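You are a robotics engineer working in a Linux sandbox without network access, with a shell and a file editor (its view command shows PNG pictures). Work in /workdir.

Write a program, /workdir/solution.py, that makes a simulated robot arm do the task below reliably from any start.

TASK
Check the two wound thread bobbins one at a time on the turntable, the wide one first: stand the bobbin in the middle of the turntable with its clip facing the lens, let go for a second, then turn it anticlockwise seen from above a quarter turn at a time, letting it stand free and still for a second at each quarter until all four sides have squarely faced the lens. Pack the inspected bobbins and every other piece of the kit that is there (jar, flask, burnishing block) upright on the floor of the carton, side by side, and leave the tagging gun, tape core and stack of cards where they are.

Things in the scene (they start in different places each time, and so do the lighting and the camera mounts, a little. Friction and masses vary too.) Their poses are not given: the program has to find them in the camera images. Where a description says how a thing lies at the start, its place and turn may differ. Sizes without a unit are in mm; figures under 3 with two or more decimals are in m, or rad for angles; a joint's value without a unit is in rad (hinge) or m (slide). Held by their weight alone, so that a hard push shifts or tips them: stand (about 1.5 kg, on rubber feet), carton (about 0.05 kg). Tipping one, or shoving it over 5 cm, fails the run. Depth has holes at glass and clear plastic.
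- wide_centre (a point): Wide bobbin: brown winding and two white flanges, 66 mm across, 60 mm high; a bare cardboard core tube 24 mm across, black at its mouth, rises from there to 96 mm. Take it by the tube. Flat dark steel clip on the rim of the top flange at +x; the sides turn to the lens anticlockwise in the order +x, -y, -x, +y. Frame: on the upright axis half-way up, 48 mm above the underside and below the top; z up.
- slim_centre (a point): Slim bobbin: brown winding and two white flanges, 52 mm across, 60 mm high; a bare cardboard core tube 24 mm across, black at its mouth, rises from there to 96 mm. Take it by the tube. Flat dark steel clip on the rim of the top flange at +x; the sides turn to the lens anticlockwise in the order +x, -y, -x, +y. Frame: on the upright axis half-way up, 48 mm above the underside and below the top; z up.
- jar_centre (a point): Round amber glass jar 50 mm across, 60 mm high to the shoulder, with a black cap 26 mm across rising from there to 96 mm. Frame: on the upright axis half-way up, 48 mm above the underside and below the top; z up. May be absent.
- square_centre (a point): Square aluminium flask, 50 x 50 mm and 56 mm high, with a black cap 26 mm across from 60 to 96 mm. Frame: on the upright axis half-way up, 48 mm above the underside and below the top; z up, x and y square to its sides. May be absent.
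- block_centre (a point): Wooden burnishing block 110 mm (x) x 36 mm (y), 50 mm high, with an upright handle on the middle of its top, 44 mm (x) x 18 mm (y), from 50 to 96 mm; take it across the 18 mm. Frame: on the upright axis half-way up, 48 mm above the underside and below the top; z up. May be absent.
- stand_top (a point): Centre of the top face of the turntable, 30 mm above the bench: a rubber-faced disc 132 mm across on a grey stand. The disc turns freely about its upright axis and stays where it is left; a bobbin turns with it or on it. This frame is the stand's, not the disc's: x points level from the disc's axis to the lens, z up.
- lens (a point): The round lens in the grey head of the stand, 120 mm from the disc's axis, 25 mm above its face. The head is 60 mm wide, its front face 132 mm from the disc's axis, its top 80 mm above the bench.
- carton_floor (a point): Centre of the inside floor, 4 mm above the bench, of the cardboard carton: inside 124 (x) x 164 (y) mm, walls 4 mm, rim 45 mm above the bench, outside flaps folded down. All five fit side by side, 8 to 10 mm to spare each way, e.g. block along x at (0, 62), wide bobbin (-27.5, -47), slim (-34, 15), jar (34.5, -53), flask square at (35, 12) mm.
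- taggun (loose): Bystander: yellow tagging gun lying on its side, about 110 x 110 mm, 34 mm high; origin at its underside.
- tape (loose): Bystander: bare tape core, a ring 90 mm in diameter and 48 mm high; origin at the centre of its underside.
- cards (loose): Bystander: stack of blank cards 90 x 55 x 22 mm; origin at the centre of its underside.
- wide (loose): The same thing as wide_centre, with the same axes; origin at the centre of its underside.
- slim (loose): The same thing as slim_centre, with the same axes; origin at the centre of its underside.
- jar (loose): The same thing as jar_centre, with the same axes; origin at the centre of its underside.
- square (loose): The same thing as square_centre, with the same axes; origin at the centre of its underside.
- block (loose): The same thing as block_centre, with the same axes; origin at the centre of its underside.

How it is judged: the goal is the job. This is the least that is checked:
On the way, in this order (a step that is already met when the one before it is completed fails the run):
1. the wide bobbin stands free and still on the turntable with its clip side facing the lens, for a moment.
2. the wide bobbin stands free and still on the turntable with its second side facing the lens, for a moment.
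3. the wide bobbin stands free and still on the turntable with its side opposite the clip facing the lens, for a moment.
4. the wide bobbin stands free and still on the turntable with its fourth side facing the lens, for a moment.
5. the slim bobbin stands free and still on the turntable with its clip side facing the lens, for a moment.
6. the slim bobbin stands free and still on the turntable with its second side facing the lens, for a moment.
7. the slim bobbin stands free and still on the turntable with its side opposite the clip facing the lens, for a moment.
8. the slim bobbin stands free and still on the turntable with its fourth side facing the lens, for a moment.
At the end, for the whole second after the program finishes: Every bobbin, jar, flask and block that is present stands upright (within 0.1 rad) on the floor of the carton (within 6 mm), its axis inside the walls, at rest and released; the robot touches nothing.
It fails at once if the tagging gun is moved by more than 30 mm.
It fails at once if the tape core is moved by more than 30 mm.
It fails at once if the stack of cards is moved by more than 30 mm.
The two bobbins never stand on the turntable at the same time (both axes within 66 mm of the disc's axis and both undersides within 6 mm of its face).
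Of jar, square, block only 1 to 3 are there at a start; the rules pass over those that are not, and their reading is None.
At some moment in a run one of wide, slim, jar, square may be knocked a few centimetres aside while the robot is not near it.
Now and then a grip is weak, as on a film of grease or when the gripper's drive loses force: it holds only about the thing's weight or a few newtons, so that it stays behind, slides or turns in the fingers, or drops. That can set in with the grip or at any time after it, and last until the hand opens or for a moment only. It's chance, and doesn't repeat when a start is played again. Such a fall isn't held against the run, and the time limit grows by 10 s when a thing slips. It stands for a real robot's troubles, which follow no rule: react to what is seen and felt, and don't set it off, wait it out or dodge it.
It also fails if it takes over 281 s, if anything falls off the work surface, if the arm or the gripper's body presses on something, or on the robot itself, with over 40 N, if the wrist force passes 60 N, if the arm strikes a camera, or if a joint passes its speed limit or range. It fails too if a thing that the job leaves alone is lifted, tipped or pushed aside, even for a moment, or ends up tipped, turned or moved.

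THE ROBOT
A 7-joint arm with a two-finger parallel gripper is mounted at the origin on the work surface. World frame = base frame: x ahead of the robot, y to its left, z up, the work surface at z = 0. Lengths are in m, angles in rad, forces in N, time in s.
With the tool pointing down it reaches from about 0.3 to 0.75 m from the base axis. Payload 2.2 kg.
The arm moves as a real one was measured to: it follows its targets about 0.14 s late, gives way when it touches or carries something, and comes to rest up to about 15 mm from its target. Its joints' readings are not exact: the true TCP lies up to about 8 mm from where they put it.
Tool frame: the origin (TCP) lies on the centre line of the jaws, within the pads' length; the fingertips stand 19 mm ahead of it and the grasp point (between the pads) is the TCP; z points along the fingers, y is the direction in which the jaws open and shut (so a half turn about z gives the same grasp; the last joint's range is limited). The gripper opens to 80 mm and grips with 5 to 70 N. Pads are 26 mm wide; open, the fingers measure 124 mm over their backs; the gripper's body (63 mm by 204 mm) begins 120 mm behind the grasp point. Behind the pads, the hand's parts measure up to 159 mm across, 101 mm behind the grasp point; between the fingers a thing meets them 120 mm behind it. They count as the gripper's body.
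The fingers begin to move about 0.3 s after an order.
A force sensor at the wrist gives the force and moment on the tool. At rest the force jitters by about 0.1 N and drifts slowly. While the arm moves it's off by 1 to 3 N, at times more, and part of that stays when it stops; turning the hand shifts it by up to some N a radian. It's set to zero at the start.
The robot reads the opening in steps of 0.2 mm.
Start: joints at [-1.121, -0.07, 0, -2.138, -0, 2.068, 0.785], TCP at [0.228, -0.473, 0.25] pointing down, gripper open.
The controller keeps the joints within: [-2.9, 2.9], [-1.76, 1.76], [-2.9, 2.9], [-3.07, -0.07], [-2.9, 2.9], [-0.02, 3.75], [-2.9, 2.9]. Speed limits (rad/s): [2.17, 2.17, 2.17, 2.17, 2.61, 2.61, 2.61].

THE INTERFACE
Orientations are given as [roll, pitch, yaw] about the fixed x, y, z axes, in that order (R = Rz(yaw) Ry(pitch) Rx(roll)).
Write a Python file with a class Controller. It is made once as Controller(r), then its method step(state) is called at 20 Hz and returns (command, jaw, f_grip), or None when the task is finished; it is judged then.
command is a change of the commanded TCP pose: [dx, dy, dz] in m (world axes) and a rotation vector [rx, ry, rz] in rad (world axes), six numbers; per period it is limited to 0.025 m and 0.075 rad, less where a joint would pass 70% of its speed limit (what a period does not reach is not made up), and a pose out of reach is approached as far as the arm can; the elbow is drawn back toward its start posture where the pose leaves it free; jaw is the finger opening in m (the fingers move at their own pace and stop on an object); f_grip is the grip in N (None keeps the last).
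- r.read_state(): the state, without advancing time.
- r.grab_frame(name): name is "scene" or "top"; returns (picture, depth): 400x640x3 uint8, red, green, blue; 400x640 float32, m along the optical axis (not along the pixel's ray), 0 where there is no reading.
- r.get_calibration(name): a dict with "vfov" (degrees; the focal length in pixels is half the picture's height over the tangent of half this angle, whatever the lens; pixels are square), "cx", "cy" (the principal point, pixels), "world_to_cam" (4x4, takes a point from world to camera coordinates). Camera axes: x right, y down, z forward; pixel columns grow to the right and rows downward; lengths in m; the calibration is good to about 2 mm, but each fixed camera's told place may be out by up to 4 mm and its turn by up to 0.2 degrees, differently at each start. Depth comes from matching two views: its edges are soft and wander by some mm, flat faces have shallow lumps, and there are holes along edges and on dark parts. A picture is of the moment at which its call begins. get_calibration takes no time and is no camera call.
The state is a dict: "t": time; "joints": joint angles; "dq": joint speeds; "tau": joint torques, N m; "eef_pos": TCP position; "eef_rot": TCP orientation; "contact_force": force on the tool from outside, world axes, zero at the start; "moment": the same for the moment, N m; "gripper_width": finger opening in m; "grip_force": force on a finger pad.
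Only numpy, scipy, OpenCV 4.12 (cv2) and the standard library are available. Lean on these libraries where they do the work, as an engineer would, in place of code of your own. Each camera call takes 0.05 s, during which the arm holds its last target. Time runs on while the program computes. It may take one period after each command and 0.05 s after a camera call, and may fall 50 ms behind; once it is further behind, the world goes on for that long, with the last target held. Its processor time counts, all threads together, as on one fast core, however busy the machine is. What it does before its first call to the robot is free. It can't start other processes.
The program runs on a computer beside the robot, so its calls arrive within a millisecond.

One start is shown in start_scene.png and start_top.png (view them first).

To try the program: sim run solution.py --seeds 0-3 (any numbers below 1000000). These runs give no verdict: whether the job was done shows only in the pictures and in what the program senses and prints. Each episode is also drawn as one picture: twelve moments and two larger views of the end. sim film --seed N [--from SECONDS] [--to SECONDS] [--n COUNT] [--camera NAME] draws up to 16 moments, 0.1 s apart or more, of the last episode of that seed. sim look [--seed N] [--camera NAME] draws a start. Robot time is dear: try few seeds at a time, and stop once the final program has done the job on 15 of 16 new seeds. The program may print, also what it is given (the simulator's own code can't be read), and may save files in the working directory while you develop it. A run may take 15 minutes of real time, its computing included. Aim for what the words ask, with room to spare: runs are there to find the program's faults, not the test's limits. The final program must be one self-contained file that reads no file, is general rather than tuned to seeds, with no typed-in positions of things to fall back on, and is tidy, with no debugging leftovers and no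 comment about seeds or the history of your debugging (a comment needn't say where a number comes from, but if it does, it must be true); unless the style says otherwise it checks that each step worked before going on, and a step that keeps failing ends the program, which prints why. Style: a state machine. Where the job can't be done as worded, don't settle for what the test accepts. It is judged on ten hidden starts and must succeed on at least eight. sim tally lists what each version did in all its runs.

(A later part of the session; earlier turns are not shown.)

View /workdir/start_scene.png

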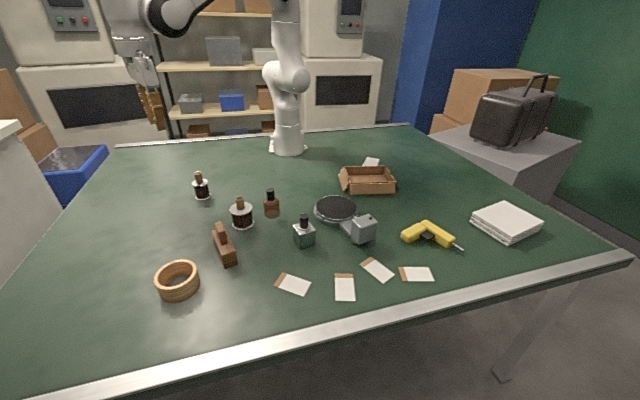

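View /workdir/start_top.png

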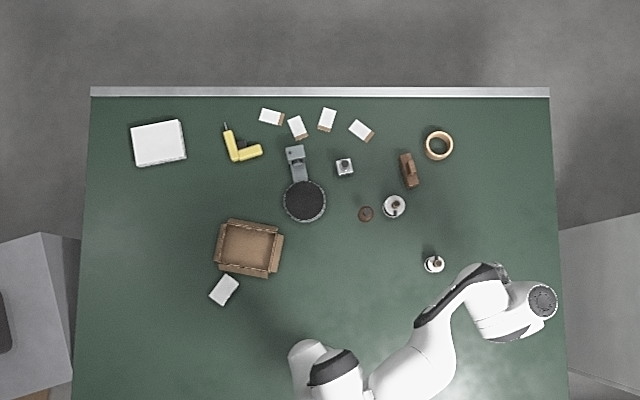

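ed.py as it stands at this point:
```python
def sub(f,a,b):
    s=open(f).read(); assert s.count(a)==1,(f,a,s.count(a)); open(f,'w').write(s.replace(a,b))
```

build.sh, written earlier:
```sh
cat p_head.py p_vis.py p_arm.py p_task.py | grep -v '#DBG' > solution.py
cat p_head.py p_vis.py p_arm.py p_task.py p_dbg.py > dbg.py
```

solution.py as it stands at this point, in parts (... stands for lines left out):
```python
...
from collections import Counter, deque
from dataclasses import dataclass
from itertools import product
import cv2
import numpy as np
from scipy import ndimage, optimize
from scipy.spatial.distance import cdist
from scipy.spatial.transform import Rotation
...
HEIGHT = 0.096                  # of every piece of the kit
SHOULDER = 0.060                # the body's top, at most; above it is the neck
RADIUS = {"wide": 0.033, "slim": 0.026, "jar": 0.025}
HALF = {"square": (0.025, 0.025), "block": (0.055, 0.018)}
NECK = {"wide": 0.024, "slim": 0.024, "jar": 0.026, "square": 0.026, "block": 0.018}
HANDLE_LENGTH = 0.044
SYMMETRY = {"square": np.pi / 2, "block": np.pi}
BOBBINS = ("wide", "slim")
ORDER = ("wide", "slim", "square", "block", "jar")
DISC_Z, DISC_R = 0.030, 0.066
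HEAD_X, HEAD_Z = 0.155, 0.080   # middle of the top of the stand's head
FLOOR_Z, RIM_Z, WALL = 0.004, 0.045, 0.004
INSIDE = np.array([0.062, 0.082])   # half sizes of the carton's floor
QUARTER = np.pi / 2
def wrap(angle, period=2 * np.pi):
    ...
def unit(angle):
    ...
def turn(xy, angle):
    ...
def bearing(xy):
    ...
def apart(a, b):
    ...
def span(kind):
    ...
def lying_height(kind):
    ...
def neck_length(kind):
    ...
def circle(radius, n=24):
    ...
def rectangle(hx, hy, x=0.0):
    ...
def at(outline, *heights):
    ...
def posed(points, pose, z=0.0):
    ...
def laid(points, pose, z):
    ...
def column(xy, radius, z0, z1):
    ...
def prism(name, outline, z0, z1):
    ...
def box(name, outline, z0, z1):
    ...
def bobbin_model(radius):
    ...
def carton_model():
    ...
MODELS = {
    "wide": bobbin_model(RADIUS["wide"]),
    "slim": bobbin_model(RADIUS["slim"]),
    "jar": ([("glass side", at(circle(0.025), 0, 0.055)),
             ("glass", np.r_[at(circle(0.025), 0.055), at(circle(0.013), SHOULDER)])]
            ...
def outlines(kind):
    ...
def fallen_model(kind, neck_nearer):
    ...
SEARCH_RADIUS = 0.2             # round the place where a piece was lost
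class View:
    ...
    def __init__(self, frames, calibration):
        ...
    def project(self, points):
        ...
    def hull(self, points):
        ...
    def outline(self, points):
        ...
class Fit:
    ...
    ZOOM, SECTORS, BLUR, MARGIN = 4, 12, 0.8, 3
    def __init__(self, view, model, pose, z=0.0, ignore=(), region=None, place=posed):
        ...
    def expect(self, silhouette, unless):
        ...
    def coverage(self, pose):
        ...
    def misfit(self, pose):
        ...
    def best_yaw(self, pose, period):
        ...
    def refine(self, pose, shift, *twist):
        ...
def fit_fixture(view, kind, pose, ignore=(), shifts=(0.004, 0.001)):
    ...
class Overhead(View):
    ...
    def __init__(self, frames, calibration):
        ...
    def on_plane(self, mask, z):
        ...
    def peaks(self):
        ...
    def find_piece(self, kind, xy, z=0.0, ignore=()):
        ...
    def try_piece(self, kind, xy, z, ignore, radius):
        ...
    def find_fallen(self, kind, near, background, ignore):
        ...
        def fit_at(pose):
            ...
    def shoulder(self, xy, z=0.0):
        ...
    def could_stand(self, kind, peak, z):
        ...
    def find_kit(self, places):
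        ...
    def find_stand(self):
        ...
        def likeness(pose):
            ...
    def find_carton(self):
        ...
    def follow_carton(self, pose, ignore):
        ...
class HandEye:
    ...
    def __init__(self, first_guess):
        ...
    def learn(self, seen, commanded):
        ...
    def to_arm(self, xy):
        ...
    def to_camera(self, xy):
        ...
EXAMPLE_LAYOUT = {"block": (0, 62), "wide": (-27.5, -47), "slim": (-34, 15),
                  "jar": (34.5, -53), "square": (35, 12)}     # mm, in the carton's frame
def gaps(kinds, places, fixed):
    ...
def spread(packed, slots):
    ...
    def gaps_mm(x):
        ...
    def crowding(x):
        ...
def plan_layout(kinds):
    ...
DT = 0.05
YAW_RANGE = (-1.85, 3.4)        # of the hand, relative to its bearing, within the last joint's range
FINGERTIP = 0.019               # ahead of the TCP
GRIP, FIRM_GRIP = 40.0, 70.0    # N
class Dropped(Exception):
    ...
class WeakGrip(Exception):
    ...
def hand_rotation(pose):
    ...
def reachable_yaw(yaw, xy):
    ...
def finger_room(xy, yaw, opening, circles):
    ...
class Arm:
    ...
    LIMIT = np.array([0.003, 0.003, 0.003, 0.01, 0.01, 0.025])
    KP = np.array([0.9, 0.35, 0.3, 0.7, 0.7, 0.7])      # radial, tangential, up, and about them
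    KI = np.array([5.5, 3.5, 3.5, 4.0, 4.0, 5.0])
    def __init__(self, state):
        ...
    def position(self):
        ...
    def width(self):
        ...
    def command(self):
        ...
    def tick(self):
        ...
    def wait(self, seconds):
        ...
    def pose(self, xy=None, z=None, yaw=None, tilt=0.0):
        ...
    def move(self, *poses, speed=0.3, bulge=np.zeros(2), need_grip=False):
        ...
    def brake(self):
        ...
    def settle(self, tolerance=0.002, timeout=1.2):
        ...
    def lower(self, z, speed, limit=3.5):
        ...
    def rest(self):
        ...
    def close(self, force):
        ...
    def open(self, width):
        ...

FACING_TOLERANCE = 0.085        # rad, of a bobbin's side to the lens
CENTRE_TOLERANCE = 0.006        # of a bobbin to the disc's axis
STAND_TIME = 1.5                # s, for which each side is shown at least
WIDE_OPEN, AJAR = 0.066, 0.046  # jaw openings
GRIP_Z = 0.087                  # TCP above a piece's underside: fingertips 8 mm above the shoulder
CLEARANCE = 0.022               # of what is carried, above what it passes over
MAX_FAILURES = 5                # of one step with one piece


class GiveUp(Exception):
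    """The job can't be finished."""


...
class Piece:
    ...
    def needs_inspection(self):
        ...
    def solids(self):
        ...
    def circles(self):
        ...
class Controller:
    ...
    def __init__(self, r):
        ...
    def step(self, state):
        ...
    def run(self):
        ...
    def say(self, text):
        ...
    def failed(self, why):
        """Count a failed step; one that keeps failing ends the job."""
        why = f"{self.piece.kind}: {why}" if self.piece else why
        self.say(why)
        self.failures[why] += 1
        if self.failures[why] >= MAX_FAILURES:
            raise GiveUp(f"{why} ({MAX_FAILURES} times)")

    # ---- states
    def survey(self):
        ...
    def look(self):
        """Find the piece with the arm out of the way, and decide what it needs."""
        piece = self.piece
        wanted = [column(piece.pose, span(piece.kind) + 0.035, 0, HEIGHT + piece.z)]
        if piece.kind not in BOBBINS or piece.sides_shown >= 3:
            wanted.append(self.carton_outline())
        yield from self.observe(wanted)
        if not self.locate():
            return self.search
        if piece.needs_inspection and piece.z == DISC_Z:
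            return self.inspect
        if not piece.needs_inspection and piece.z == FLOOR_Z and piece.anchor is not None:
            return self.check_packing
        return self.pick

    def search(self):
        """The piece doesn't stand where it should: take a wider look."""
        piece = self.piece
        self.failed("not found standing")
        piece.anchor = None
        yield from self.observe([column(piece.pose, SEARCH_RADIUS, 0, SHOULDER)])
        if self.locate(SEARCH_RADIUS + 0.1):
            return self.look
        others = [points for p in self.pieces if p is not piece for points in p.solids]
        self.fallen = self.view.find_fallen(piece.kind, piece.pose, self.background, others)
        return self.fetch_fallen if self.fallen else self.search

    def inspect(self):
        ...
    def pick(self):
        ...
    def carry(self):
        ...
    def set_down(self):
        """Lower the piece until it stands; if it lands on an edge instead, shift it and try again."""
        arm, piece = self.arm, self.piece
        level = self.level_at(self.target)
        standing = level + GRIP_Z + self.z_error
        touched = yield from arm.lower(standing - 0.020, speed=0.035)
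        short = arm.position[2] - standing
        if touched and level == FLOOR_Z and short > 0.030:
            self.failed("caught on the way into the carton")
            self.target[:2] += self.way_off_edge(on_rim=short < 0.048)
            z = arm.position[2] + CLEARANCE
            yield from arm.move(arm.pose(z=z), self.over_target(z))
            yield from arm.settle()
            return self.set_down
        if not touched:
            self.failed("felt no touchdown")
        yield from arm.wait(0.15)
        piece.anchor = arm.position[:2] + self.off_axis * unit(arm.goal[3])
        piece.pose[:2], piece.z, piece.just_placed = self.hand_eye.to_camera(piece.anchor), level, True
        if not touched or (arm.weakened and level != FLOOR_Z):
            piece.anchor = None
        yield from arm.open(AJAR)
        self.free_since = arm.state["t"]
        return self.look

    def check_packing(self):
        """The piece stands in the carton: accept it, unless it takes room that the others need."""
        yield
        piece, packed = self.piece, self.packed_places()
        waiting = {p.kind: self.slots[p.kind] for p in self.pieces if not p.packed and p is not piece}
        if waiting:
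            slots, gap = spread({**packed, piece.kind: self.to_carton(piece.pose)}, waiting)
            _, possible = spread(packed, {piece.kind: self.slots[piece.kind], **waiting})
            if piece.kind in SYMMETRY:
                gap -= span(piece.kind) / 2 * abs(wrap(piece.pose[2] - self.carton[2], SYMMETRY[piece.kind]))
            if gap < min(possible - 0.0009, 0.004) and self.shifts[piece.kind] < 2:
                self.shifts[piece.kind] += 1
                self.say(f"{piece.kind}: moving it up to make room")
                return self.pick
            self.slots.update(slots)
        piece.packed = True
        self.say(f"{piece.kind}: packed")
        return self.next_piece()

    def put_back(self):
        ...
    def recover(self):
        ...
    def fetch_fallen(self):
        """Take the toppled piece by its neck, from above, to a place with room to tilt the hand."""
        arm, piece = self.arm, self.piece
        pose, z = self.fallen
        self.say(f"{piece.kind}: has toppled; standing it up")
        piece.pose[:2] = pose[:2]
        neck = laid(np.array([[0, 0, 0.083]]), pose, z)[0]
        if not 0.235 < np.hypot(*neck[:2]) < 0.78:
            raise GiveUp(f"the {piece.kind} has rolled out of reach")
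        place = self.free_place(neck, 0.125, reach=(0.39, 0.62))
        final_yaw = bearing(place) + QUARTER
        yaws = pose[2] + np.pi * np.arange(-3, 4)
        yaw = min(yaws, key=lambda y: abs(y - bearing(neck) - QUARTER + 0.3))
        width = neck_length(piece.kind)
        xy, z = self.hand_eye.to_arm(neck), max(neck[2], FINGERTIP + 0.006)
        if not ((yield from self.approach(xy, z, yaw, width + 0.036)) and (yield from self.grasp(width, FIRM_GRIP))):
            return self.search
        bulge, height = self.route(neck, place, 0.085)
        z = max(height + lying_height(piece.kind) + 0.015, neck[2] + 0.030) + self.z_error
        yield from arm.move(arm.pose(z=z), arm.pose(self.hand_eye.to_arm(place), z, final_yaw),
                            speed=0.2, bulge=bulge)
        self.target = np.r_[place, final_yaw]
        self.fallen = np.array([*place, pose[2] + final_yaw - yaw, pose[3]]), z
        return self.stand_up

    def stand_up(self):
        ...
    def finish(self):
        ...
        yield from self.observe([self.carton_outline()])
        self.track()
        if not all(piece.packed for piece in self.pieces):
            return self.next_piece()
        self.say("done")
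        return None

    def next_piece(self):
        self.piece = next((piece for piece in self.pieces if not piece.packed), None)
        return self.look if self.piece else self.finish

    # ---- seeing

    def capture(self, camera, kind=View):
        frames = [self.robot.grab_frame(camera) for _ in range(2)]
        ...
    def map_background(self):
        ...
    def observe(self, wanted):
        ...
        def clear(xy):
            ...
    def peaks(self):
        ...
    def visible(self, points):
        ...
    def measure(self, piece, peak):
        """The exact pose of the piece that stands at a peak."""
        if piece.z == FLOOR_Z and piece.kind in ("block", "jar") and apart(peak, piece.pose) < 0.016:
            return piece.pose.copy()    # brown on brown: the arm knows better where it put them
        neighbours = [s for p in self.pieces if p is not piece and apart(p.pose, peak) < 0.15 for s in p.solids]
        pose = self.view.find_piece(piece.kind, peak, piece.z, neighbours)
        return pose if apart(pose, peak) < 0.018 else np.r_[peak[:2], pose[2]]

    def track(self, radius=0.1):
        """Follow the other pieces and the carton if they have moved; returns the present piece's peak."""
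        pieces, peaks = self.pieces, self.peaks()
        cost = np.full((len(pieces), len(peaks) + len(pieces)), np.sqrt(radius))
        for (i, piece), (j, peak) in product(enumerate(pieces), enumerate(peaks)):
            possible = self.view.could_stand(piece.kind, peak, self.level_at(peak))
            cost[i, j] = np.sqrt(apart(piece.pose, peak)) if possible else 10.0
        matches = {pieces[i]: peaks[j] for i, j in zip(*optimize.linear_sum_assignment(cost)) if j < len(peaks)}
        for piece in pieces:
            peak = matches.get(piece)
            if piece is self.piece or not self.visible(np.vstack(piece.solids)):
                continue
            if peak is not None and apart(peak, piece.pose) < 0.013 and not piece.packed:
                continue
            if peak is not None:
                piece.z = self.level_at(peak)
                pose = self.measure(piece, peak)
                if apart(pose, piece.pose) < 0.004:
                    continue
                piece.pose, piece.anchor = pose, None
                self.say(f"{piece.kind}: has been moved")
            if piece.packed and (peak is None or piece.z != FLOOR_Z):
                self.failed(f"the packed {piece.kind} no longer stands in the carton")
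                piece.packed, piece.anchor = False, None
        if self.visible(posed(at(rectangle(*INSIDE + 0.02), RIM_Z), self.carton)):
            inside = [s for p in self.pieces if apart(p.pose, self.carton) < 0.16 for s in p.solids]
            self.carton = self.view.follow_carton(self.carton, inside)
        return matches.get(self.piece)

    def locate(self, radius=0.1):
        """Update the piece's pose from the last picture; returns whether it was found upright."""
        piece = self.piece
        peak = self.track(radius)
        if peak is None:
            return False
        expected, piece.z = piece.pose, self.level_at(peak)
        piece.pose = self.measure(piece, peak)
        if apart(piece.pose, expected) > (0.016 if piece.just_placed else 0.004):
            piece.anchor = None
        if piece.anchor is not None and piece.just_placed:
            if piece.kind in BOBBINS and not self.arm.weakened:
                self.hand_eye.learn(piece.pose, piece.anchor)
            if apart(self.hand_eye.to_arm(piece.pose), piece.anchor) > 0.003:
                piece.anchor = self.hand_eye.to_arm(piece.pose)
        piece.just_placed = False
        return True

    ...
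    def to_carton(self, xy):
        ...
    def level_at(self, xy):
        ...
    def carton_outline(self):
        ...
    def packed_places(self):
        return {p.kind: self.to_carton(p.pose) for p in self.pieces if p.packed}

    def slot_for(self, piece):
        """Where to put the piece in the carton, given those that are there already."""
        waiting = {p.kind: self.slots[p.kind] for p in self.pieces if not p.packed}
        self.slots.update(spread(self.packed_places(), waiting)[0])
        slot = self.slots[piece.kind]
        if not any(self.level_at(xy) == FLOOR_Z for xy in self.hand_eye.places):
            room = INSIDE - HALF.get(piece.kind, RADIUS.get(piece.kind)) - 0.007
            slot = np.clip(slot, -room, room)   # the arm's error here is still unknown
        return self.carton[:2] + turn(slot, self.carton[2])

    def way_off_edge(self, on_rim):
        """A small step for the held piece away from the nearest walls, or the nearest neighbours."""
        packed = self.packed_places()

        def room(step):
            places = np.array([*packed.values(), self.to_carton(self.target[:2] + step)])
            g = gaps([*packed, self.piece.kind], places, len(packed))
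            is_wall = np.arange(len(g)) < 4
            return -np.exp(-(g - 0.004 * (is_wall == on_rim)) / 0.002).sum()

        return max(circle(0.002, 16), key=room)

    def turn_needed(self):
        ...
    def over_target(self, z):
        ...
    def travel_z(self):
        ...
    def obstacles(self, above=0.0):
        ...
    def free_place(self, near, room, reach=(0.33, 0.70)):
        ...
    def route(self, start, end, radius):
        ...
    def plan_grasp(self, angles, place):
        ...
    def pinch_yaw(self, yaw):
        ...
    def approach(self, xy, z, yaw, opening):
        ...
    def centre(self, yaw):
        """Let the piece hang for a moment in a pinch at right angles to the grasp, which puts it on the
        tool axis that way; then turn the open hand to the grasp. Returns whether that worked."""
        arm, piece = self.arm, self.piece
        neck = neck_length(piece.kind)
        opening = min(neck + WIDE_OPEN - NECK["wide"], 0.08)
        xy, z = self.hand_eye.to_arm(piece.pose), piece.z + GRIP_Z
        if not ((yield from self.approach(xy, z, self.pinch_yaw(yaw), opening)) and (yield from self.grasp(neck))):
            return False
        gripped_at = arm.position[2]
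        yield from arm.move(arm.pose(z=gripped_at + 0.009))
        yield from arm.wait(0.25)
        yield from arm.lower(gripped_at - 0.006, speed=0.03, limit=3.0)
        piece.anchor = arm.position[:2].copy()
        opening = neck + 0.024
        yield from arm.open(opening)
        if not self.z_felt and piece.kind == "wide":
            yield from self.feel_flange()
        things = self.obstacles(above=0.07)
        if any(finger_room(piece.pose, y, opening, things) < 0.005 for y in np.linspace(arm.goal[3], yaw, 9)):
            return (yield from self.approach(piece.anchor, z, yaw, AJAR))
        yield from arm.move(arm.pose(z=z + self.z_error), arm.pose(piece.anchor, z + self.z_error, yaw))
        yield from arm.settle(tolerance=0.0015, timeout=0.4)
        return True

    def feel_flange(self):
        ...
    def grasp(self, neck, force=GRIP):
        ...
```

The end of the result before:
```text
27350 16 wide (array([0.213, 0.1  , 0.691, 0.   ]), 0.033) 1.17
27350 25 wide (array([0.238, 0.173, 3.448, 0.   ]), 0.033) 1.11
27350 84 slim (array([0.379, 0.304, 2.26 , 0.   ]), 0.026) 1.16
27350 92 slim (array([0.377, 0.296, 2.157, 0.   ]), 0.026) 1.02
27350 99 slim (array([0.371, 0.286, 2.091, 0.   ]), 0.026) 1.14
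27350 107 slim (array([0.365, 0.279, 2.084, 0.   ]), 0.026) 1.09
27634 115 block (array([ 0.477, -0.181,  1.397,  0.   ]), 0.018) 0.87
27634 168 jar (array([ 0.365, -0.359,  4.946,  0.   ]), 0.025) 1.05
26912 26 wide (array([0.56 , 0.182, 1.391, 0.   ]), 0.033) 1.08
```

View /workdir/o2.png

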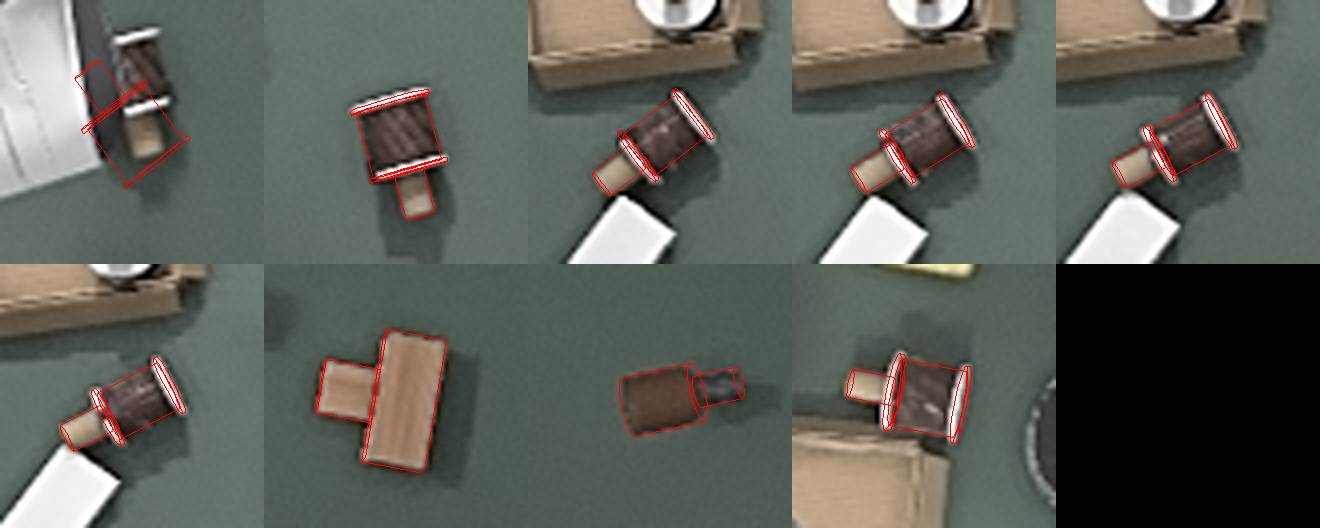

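```bash
cd /workdir; python3 - <<'E'
from ed import sub
sub('p_task.py','MAX_FAILURES = 5 ','MAX_FAILURES = 7 ')
sub('p_task.py','''        return self.fetch_fallen if self.fallen else self.search
''','''        if self.fallen is None:
            return self.search
        piece.pose[:2] = self.fallen[0][:2]
        return self.fetch_fallen if self.visible(column(piece.pose, 0.065, 0, SHOULDER)) else self.search
''')
sub('p_task.py','''        piece.pose[:2] = pose[:2]
        neck =''','''        neck =''')
sub('p_task.py','''        if not ((yield from self.approach(xy, z, yaw, width + 0.036)) and''','''        opening = width + (0.036 if finger_room(neck, yaw, width + 0.020, self.obstacles()) > 0 else 0.020)
        if not ((yield from self.approach(xy, z, yaw, opening)) and''')
sub('p_task.py','''            return self.check_packing
        return self.pick
''','''            return self.check_packing
        if not piece.needs_inspection and piece.z != FLOOR_Z and self.due() is not piece:
            return self.next_piece()
        return self.pick
''')
sub('p_task.py','''    def next_piece(self):
        self.piece = next((piece for piece in self.pieces if not piece.packed), None)
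''','''    def due(self):
        """The piece to deal with: one that is out of place in the carton, or else the next in order."""
        return min((p for p in self.pieces if not p.packed), key=lambda p: p.z != FLOOR_Z, default=None)

    def next_piece(self):
        self.piece = self.due()
''')
sub('p_task.py','''        piece, packed = self.piece, self.packed_places()
        waiting = {p.kind: self.slots[p.kind] for p in self.pieces if not p.packed and p is not piece}
''','''        piece, packed = self.piece, self.packed_places()
        waiting = {kind: slot for kind, slot in self.slots.items() if kind not in (*packed, piece.kind)}
''')
sub('p_task.py','''        return {p.kind: self.to_carton(p.pose) for p in self.pieces if p.packed}''','''        """Where the other pieces that are in the carton stand, in its frame."""
        return {p.kind: self.to_carton(p.pose) for p in self.pieces if p.z == FLOOR_Z and p is not self.piece}''')
sub('p_task.py','''        waiting = {p.kind: self.slots[p.kind] for p in self.pieces if not p.packed}
        self.slots.update(spread(self.packed_places(), waiting)[0])
''','''        packed = self.packed_places()
        self.slots.update(spread(packed, {kind: slot for kind, slot in self.slots.items() if kind not in packed})[0])
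''')
s=open('p_task.py').read()
a=s.index('    def track('); b=s.index('    def locate(')
s=s[:a]+'''    def track(self, radius=0.1):
        """Follow the carton and the other pieces if they have moved; returns the present piece's peak."""
        self.track_carton()
        pieces, peaks = self.pieces, self.peaks()
        cost = np.full((len(pieces), len(peaks) + len(pieces)), np.sqrt(radius))
        for (i, piece), (j, peak) in product(enumerate(pieces), enumerate(peaks)):
            possible = self.view.could_stand(piece.kind, peak, self.level_at(peak))
            cost[i, j] = np.sqrt(apart(piece.pose, peak)) if possible else 10.0
        matches = {pieces[i]: peaks[j] for i, j in zip(*optimize.linear_sum_assignment(cost)) if j < len(peaks)}
        for piece in pieces:
            if piece is not self.piece and self.visible(np.vstack(piece.solids)):
                self.follow(piece, matches.get(piece))
        return matches.get(self.piece)

    def track_carton(self):
        if not self.visible(posed(at(rectangle(*INSIDE + 0.02), RIM_Z), self.carton)):
            return
        inside = [s for p in self.pieces if apart(p.pose, self.carton) < 0.16 for s in p.solids]
        old, self.carton = self.carton, self.view.follow_carton(self.carton, inside)
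        if apart(old, self.carton) > 0.001:
            twist = self.carton[2] - old[2]
            for p in self.pieces:
                if p.packed:
                    p.pose = np.r_[self.carton[:2] + turn(p.pose[:2] - old[:2], twist), p.pose[2] + twist]

    def follow(self, piece, peak):
        """Update a piece that isn't being worked on; a packed one that was disturbed is packed again."""
        shift = np.inf
        if peak is not None:
            if not piece.packed and apart(peak, piece.pose) < 0.013:
                return
            piece.z = self.level_at(peak)
            pose = self.measure(piece, peak)
            shift = apart(pose, piece.pose)
            if shift > 0.002:
                piece.pose, piece.anchor = pose, None
                self.say(f"{piece.kind}: has been moved by {1000 * shift:.0f} mm")
        if piece.packed and shift > 0.008:
            self.failed(f"the {piece.kind} is no longer where it was packed")
            piece.packed, piece.anchor = False, None

'''+s[b:]
open('p_task.py','w').write(s)
sub('p_task.py','''            self.failed("caught on the way into the carton")
''','''            if self.failed("caught on the way into the carton") % 3 == 0:
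                piece.pose[:2] = self.target[:2]    # put it aside, to look again and take it anew
                self.target[:2] = self.free_place(self.target, span(piece.kind) + 0.04, reach=(0.39, 0.66))
                self.suspect = True
                return self.carry
''')
sub('p_task.py','''        if not touched or (arm.weakened and level != FLOOR_Z):''','''        if not touched or level == 0 or (arm.weakened and level == DISC_Z):''')
sub('p_task.py','''                self.suspect = True
''','')
sub('p_task.py','''        """Count a failed step; one that keeps failing ends the job."""''','''        """Count a failed step and return the count; a step that keeps failing ends the job."""''')
sub('p_task.py','''({MAX_FAILURES} times)")
''','''({MAX_FAILURES} times)")
        return self.failures[why]
''')
sub('p_task.py','''        yield from arm.open(opening)
        if not self.z_felt''','''        yield from arm.open(opening)
        if arm.weakened:
            self.failed("the grip weakened")
            piece.anchor = None
            return False
        if not self.z_felt''')
E
sh build.sh; python3 -m pyflakes solution.py 2>/dev/null; time sim run dbg.py --seeds 10-13
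```

```text
seed 10: ran (181.72 s, 2.22 s of it while the program computed)
  peaks (forces smoothed over 0.04 s; joint_speed as a share of its limit): {'wrist_N': 10.86, 'joint_speed': 0.53}
  printed:
       1.1 s  found wide, slim, square, block
       9.1 s    z_error 2.2
      11.9 s  wide: the grip weakened
      22.6 s  wide: the grip weakened
      26.2 s  slim: has been moved by 44 mm
      26.2 s    loc wide True z0.0 d [-4.5  2.3] -1.5deg
      39.4 s    loc wide True z0.03 d [-1.8 -1.5] 0.8deg off [1.8 2.4] tg [-0.8 -1.8] oa 0.6 yaw 0.29 dz 2.0
      39.7 s  wide: side 1 shown, -0.8 deg and 1.9 mm off
      48.1 s    loc wide True z0.03 d [-0.6 -0.2] 2.9deg off [2.4 2.5] tg [-0.3 -1.1] oa -0.9 yaw 2.56 dz -0.6
      48.1 s  wide: side 2 shown, -2.9 deg and 1.2 mm off
      56.5 s    loc wide True z0.03 d [-0.6 -0.6] -0.8deg off [2.6 3.1] tg [-0.6 -2.4] oa -1.2 yaw 3.42 dz -1.3
      56.5 s  wide: side 3 shown, +0.8 deg and 2.5 mm off
      64.8 s    loc wide True z0.03 d [ 0.5 -0.2] 1.8deg off [1.8 2.9] tg [ 0.9 -1.9] oa -0.2 yaw 3.48 dz -1.4
      64.8 s  wide: side 4 shown, -1.8 deg and 2.1 mm off
      74.9 s    loc wide True z0.004 d [1.8 0.7] 0.8deg off [-0.   1.7] tg [2.3 0.4] oa 1.1 yaw 2.65 dz -2.8 carton [393.9 343.2 167.8]
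      75.1 s    gap 2.5 of 3.6
      75.1 s  wide: moving it up to make room
      82.5 s    loc wide True z0.004 d [1.5 0.5] 0.0deg off [-0.6  1.8] tg [1.4 0.5] oa 0.2 yaw 1.90 dz -3.6 carton [394.2 343.2 168.1]
      82.7 s    gap 3.5 of 3.6
      82.7 s  wide: packed
      94.0 s  slim: the grip weakened
      97.8 s  slim: side 1 shown, +4.3 deg and 0.7 mm off
     110.6 s    loc slim True z0.03 d [ 0.4 -0.8] 2.1deg off [1.8 3.4] tg [-0.3 -1.9] oa 1.3 yaw 1.15 dz -0.2
     110.8 s  slim: side 2 shown, -2.1 deg and 2.0 mm off
     119.2 s    loc slim True z0.03 d [0.3 0.1] 1.9deg off [1.8 2.8] tg [ 0.5 -1.5] oa -0.9 yaw 2.83 dz -1.2
     119.2 s  slim: side 3 shown, -1.9 deg and 1.6 mm off
     127.4 s    loc slim True z0.03 d [-0.2  0.1] 1.4deg off [2.2 2.7] tg [ 0.6 -1.4] oa -0.5 yaw 3.44 dz -1.9
     127.4 s  slim: side 4 shown, -1.4 deg and 1.5 mm off
     139.7 s    loc slim True z0.004 d [ 0.4 -0.6] -0.4deg off [-0.4  2.5] tg [ 0.9 -0.7] oa 1.0 yaw 2.65 dz -2.8 carton [394.4 343.4 168.1]
     139.9 s    gap 3.7 of 3.5
     139.9 s  slim: packed
     158.6 s    loc square True z0.004 d [1.6 0.2] 0.6deg off [-0.9  2.2] tg [2.3 0.2] oa -1.7 yaw 0.99 dz 0.9 carton [394.4 343.4 168.8]
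     158.9 s    gap 3.6 of 3.7
     158.9 s  square: packed
     179.3 s    loc block True z0.004 d [0. 0.] 0.0deg off [0.6 2.4] tg [-0.1  0.6] oa 3.1 yaw 3.31 dz -1.6 carton [394.1 344.4 172.8]
     179.6 s  block: packed
     180.0 s  done
    /workdir/data/run_28280_7559.pkl guess [0.  0.9]
seed 11: ran (177.25 s, 2.6 s of it while the program computed)
  peaks (forces smoothed over 0.04 s; joint_speed as a share of its limit): {'wrist_N': 14.89, 'joint_speed': 0.6}
  printed:
       1.1 s  found wide, slim, square, block, jar
       9.5 s    z_error 4.4
      18.2 s    loc wide True z0.03 d [-4.  -0.8] -2.3deg off [8.2 1.7] tg [-3.8 -0.4] oa 4.4 yaw -0.59 dz -0.3
      18.5 s  wide: side 1 shown, +2.3 deg and 3.8 mm off
      26.6 s  jar: has been moved by 49 mm
      26.6 s    loc wide True z0.03 d [ 0.6 -3.1] 1.5deg off [7.5 4.8] tg [ 0.1 -3.6] oa -0.5 yaw 1.71 dz 0.1
      26.6 s  wide: side 2 shown, -1.5 deg and 3.6 mm off
      35.1 s    loc wide True z0.03 d [ 2.6 -0.5] 2.1deg off [5.2 3.7] tg [ 2.4 -0.7] oa 0.8 yaw 2.85 dz -0.5
      35.1 s  wide: side 3 shown, -2.1 deg and 2.5 mm off
      43.1 s    loc wide True z0.03 d [1.4 0.1] -2.9deg off [5.6 3.3] tg [1.6 0.4] oa -0.5 yaw 3.43 dz -0.7
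      43.1 s  wide: side 4 shown, +2.9 deg and 1.7 mm off
      52.8 s    loc wide True z0.004 d [ 1.8 -1.7] -0.7deg off [4.5 4.9] tg [ 2.4 -2. ] oa 0.0 yaw 2.65 dz -3.0 carton [ 448.7  260.7 -187.8]
      53.0 s    gap -0.1 of 2.6
      53.0 s  wide: moving it up to make room
      60.1 s    loc wide True z0.004 d [-0.7 -1.3] 1.8deg off [5.8 5.3] tg [ 0.  -2.1] oa -0.4 yaw 1.90 dz -3.3 carton [ 448.5  258.9 -182.8]
      60.4 s    gap 2.6 of 2.6
      60.4 s  wide: packed
      78.4 s    loc slim True z0.03 d [-1.9  1.2] 3.3deg off [8.8 2.2] tg [-1.2  1.1] oa -0.8 yaw 0.05 dz -1.4
      78.7 s  slim: side 1 shown, -3.3 deg and 1.6 mm off
      86.9 s    loc slim True z0.03 d [-1.3 -0.6] -1.5deg off [8.6 3.8] tg [-1.6 -1.1] oa 0.1 yaw 2.21 dz -2.0
      86.9 s  slim: side 2 shown, +1.5 deg and 1.9 mm off
      95.4 s    loc slim True z0.03 d [ 1.1 -0.8] 1.6deg off [6.4 4. ] tg [ 1.7 -1.6] oa 0.8 yaw 3.20 dz -2.3
      95.4 s  slim: side 3 shown, -1.6 deg and 2.3 mm off
     103.5 s    loc slim True z0.03 d [1.4 0.2] -1.3deg off [5.9 3.3] tg [2.1 0.4] oa -0.1 yaw 3.44 dz -2.2
     103.5 s  slim: side 4 shown, +1.3 deg and 2.1 mm off
     115.3 s    loc slim True z0.004 d [-0.5 -0.3] 3.7deg off [5.1 5. ] tg [ 0.1 -0.5] oa -0.5 yaw 2.35 dz -2.7 carton [ 448.6  259.  -183.1]
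     115.5 s    gap 2.8 of 2.6
     115.5 s  slim: packed
     135.6 s    loc square True z0.004 d [-2.  -0.5] 1.4deg off [7.2 4.7] tg [-0.9 -0.7] oa 1.3 yaw 0.02 dz 0.0 carton [ 448.5  259.1 -184.5]
     135.9 s    gap 2.3 of 2.7
     135.9 s  square: packed
     157.2 s    loc block True z0.004 d [0. 0.] 0.0deg off [4.8 4.3] tg [0.3 0.3] oa -0.6 yaw -0.19 dz -1.5 carton [ 448.5  259.2 -174.8]
     157.6 s    gap 2.6 of 2.9
     157.6 s  block: packed
     174.9 s    loc jar True z0.004 d [0. 0.] 0.0deg off [5.8 4.1] tg [ 1.1 -0.3] oa 0.6 yaw -0.95 dz 1.0 carton [ 448.8  259.2 -188.7]
     175.3 s  jar: packed
     175.6 s  done
    /workdir/data/run_28310_7557.pkl guess [4.1 0.9]
seed 12: ran (187.99 s, 2.89 s of it while the program computed)
  peaks (forces smoothed over 0.04 s; joint_speed as a share of its limit): {'wrist_N': 12.39, 'joint_speed': 0.66}
  printed:
       1.1 s  found wide, slim, square, jar
      10.9 s    z_error 5.9
      20.3 s  slim: has been moved by 74 mm
      20.3 s    loc wide True z0.03 d [ 2.4 -3. ] 2.2deg off [ 0.6 -0.6] tg [ 2.2 -2.3] oa 4.7 yaw 2.82 dz -0.9
      20.3 s  wide: side 1 shown, -2.2 deg and 3.2 mm off
      29.5 s    loc wide True z0.03 d [-0.1 -1.7] 2.8deg off [0.7 1.1] tg [-0.2 -1.7] oa 0.3 yaw 3.58 dz -0.6
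      29.5 s  wide: side 2 shown, -2.8 deg and 1.7 mm off
      38.6 s    loc wide True z0.03 d [ 2.4 -0.4] -5.8deg off [-1.7  0.6] tg [ 2.4 -1. ] oa 0.5 yaw 3.72 dz -0.6
      38.6 s  wide: side 3 is not yet squarely before the lens
      45.4 s    loc wide True z0.03 d [1.1 0.2] 2.5deg off [-1.2  0.2] tg [-0.8 -1.3] oa 0.1 yaw 3.05 dz -3.3
      45.4 s  wide: side 3 shown, -2.5 deg and 1.6 mm off
      54.5 s  wide: side 4 is not yet squarely before the lens
      66.1 s    loc wide True z0.03 d [ 0.3 -0.1] 0.6deg off [-0.7  0.4] tg [-0.3 -0.6] oa 1.1 yaw 1.26 dz 0.7
      66.1 s  wide: side 4 shown, -0.6 deg and 0.7 mm off
      76.8 s    loc wide True z0.004 d [ 1.8 -1.5] 0.8deg off [-1.8  1.3] tg [ 1.6 -1. ] oa -0.1 yaw 1.45 dz 0.3 carton [ 578.1  384.4 -193.1]
      77.0 s    gap 5.0 of 6.1
      77.0 s  wide: packed
      92.4 s    loc slim True z0.03 d [-0.2  0. ] -8.6deg off [-0.2  0.3] tg [-0. -0.] oa 0.5 yaw 0.70 dz -0.2
      92.4 s  slim: side 1 is not yet squarely before the lens
      99.5 s    loc slim True z0.03 d [-0.9 -0.3] 0.7deg off [0.5 0.6] tg [-3.1 -1.2] oa -0.5 yaw 1.60 dz -1.6
      99.8 s  slim: side 1 shown, -0.7 deg and 3.3 mm off
     108.8 s    loc slim True z0.03 d [-0.9 -0.9] 3.8deg off [0.6 1.3] tg [-0.6 -1.6] oa -0.5 yaw 3.01 dz -1.4
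     108.8 s  slim: side 2 shown, -3.8 deg and 1.7 mm off
     117.9 s    loc slim True z0.03 d [ 0.4 -0.8] -6.3deg off [-0.5  1.3] tg [ 1.3 -1.6] oa 1.3 yaw 3.70 dz -1.6
     117.9 s  slim: side 3 is not yet squarely before the lens
     125.4 s    loc slim True z0.03 d [-0.5  0.4] 1.4deg off [0.4 0.2] tg [-1.7 -1.3] oa 1.5 yaw 3.06 dz -1.4
     125.4 s  slim: side 3 shown, -1.4 deg and 2.2 mm off
     134.8 s    loc slim True z0.03 d [-0.7 -1.1] 2.0deg off [0.6 1.7] tg [ 0.1 -1.3] oa -0.1 yaw 3.60 dz -1.6
     134.8 s  slim: side 4 shown, -2.0 deg and 1.3 mm off
     146.7 s    loc slim True z0.004 d [-0. -2.] 2.8deg off [-1.2  2.7] tg [ 0.2 -2.4] oa 1.5 yaw 2.50 dz 0.7 carton [ 577.9  384.6 -189.5]
     146.9 s    gap 4.9 of 4.9
     146.9 s  slim: packed
     167.1 s    loc square True z0.004 d [ 0.5 -1.1] -1.9deg off [-1.2  2.5] tg [ 1.1 -1.3] oa -0.6 yaw -0.17 dz 2.9 carton [ 577.9  384.8 -189.7]
     167.4 s    gap 4.3 of 4.9
     167.4 s  square: packed
     185.7 s    loc jar True z0.004 d [0. 0.] 0.0deg off [-0.9  1.1] tg [ 0.7 -0.1] oa 1.5 yaw 2.20 dz -0.5 carton [ 578.   384.9 -192.3]
     186.0 s  jar: packed
     186.3 s  done
    /workdir/data/run_28304_7560.pkl guess [ 3.  -3.6]
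seed 13: ran (221.45 s, 2.5 s of it while the program computed)
  peaks (forces smoothed over 0.04 s; joint_speed as a share of its limit): {'wrist_N': 12.22, 'joint_speed': 0.68}
  printed:
       1.1 s  found wide, slim, block, jar
       9.9 s    z_error 5.1
      19.4 s    loc wide True z0.03 d [-1.  -1.9] -1.9deg off [-1.6  1.5] tg [-0.3 -2.7] oa 5.4 yaw -0.53 dz 0.4
      19.7 s  wide: side 1 shown, +1.9 deg and 2.7 mm off
      28.2 s    loc wide True z0.03 d [-0.2 -0. ] -1.3deg off [-1.4  1.4] tg [-0.1 -0.6] oa -0.7 yaw 1.85 dz -0.3
      28.2 s  wide: side 2 shown, +1.3 deg and 0.6 mm off
      36.8 s    loc wide True z0.03 d [-0.6  0. ] 4.2deg off [-0.9  1.4] tg [-0.6 -1.1] oa -1.6 yaw 2.74 dz -0.2
      36.8 s  wide: side 3 shown, -4.2 deg and 1.2 mm off
      45.3 s  wide: side 4 is not yet squarely before the lens
      57.8 s    loc wide False z0.03 d [0. 0.] 0.0deg off [-1.3  1.4] tg [-2.7  0. ] oa -1.5 yaw 1.55 dz 1.7
      57.8 s  wide: not found standing
      58.9 s    loc wide False z0.03 d [0. 0.] 0.0deg
      58.9 s  wide: has toppled; standing it up
      58.9 s    fallen [0.59  0.163 1.364 0.   ] 0.033
      78.4 s    loc wide True z0.0 d [-6.3 12.9] 22.5deg
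      84.2 s  wide: the grip weakened
      99.6 s    loc wide True z0.03 d [1.  0.4] 7.7deg off [-2.3  1. ] tg [1.4 0.5] oa -0.9 yaw -1.39 dz 2.2
      99.6 s  wide: side 4 is not yet squarely before the lens
     107.5 s    loc wide True z0.03 d [0.6 0.1] -0.6deg off [-2.1  1.2] tg [-2.1 -0.2] oa -0.9 yaw -0.78 dz -1.5
     107.5 s  wide: side 4 shown, +0.6 deg and 2.1 mm off
     118.8 s    loc wide True z0.004 d [ 0.8 -1. ] -0.5deg off [-2.8  1.7] tg [ 1.4 -0.9] oa 0.2 yaw -0.05 dz -2.2 carton [ 436.   386.4 -245.9]
     119.0 s    gap 4.1 of 4.7
     119.0 s  wide: packed
     135.6 s    loc slim True z0.03 d [ 0.2 -0.5] -0.2deg off [-1.8  1.8] tg [0.7 0.1] oa 1.4 yaw 0.02 dz -1.2
     135.9 s  slim: side 1 shown, +0.2 deg and 0.7 mm off
     144.6 s    loc slim True z0.03 d [ 0.6 -0.3] 2.7deg off [-2.2  1.7] tg [-0.1 -1.4] oa -0.5 yaw 2.28 dz -1.5
     144.6 s  slim: side 2 shown, -2.7 deg and 1.4 mm off
     153.1 s    loc slim True z0.03 d [-0.3  0.6] -2.8deg off [-1.5  0.9] tg [-1.4 -0.4] oa -0.9 yaw 3.12 dz -2.0
     153.1 s  slim: side 3 shown, +2.8 deg and 1.5 mm off
     161.4 s    loc slim True z0.03 d [-1.5  0.1] 8.4deg off [-0.2  1.3] tg [-1.2 -1.5] oa 0.1 yaw 3.37 dz -2.4
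     161.4 s  slim: side 4 is not yet squarely before the lens
     168.1 s    loc slim True z0.03 d [-0.9  1.2] 0.1deg off [-0.6  0.2] tg [-2.7  1. ] oa -0.1 yaw 2.35 dz -3.5
     168.1 s  slim: side 4 shown, -0.1 deg and 2.8 mm off
     180.4 s    loc slim True z0.004 d [0.5 0.3] -2.3deg off [-3.2  1.1] tg [0.4 0.6] oa -0.5 yaw 1.60 dz -3.6 carton [ 435.9  386.4 -245.3]
     180.7 s    gap 4.0 of 4.1
     180.7 s  slim: packed
     201.0 s    loc block True z0.004 d [0. 0.] 0.0deg off [-2.1  0.8] tg [0.3 0.1] oa -3.2 yaw -0.25 dz 1.7 carton [ 435.9  386.5 -244.9]
     201.3 s    gap 4.2 of 4.0
     201.3 s  block: packed
     219.2 s    loc jar True z0.004 d [0. 0.] 0.0deg off [-2.2  1. ] tg [ 0.6 -0.2] oa -0.1 yaw 1.90 dz 1.9 carton [ 435.9  386.5 -245.2]
     219.5 s  jar: packed
     219.8 s  done
    /workdir/data/run_28418_7558.pkl guess [-2.6 -0.5]
seed 10 drawn, picture: /workdir/pics/film_24_10.png
seed 11 drawn, picture: /workdir/pics/film_24_11.png
seed 12 drawn, picture: /workdir/pics/film_24_12.png
seed 13 drawn, picture: /workdir/pics/film_24_13.png
4 run

real	10m27.858s
user	0m0.095s
sys	0m0.029s
```

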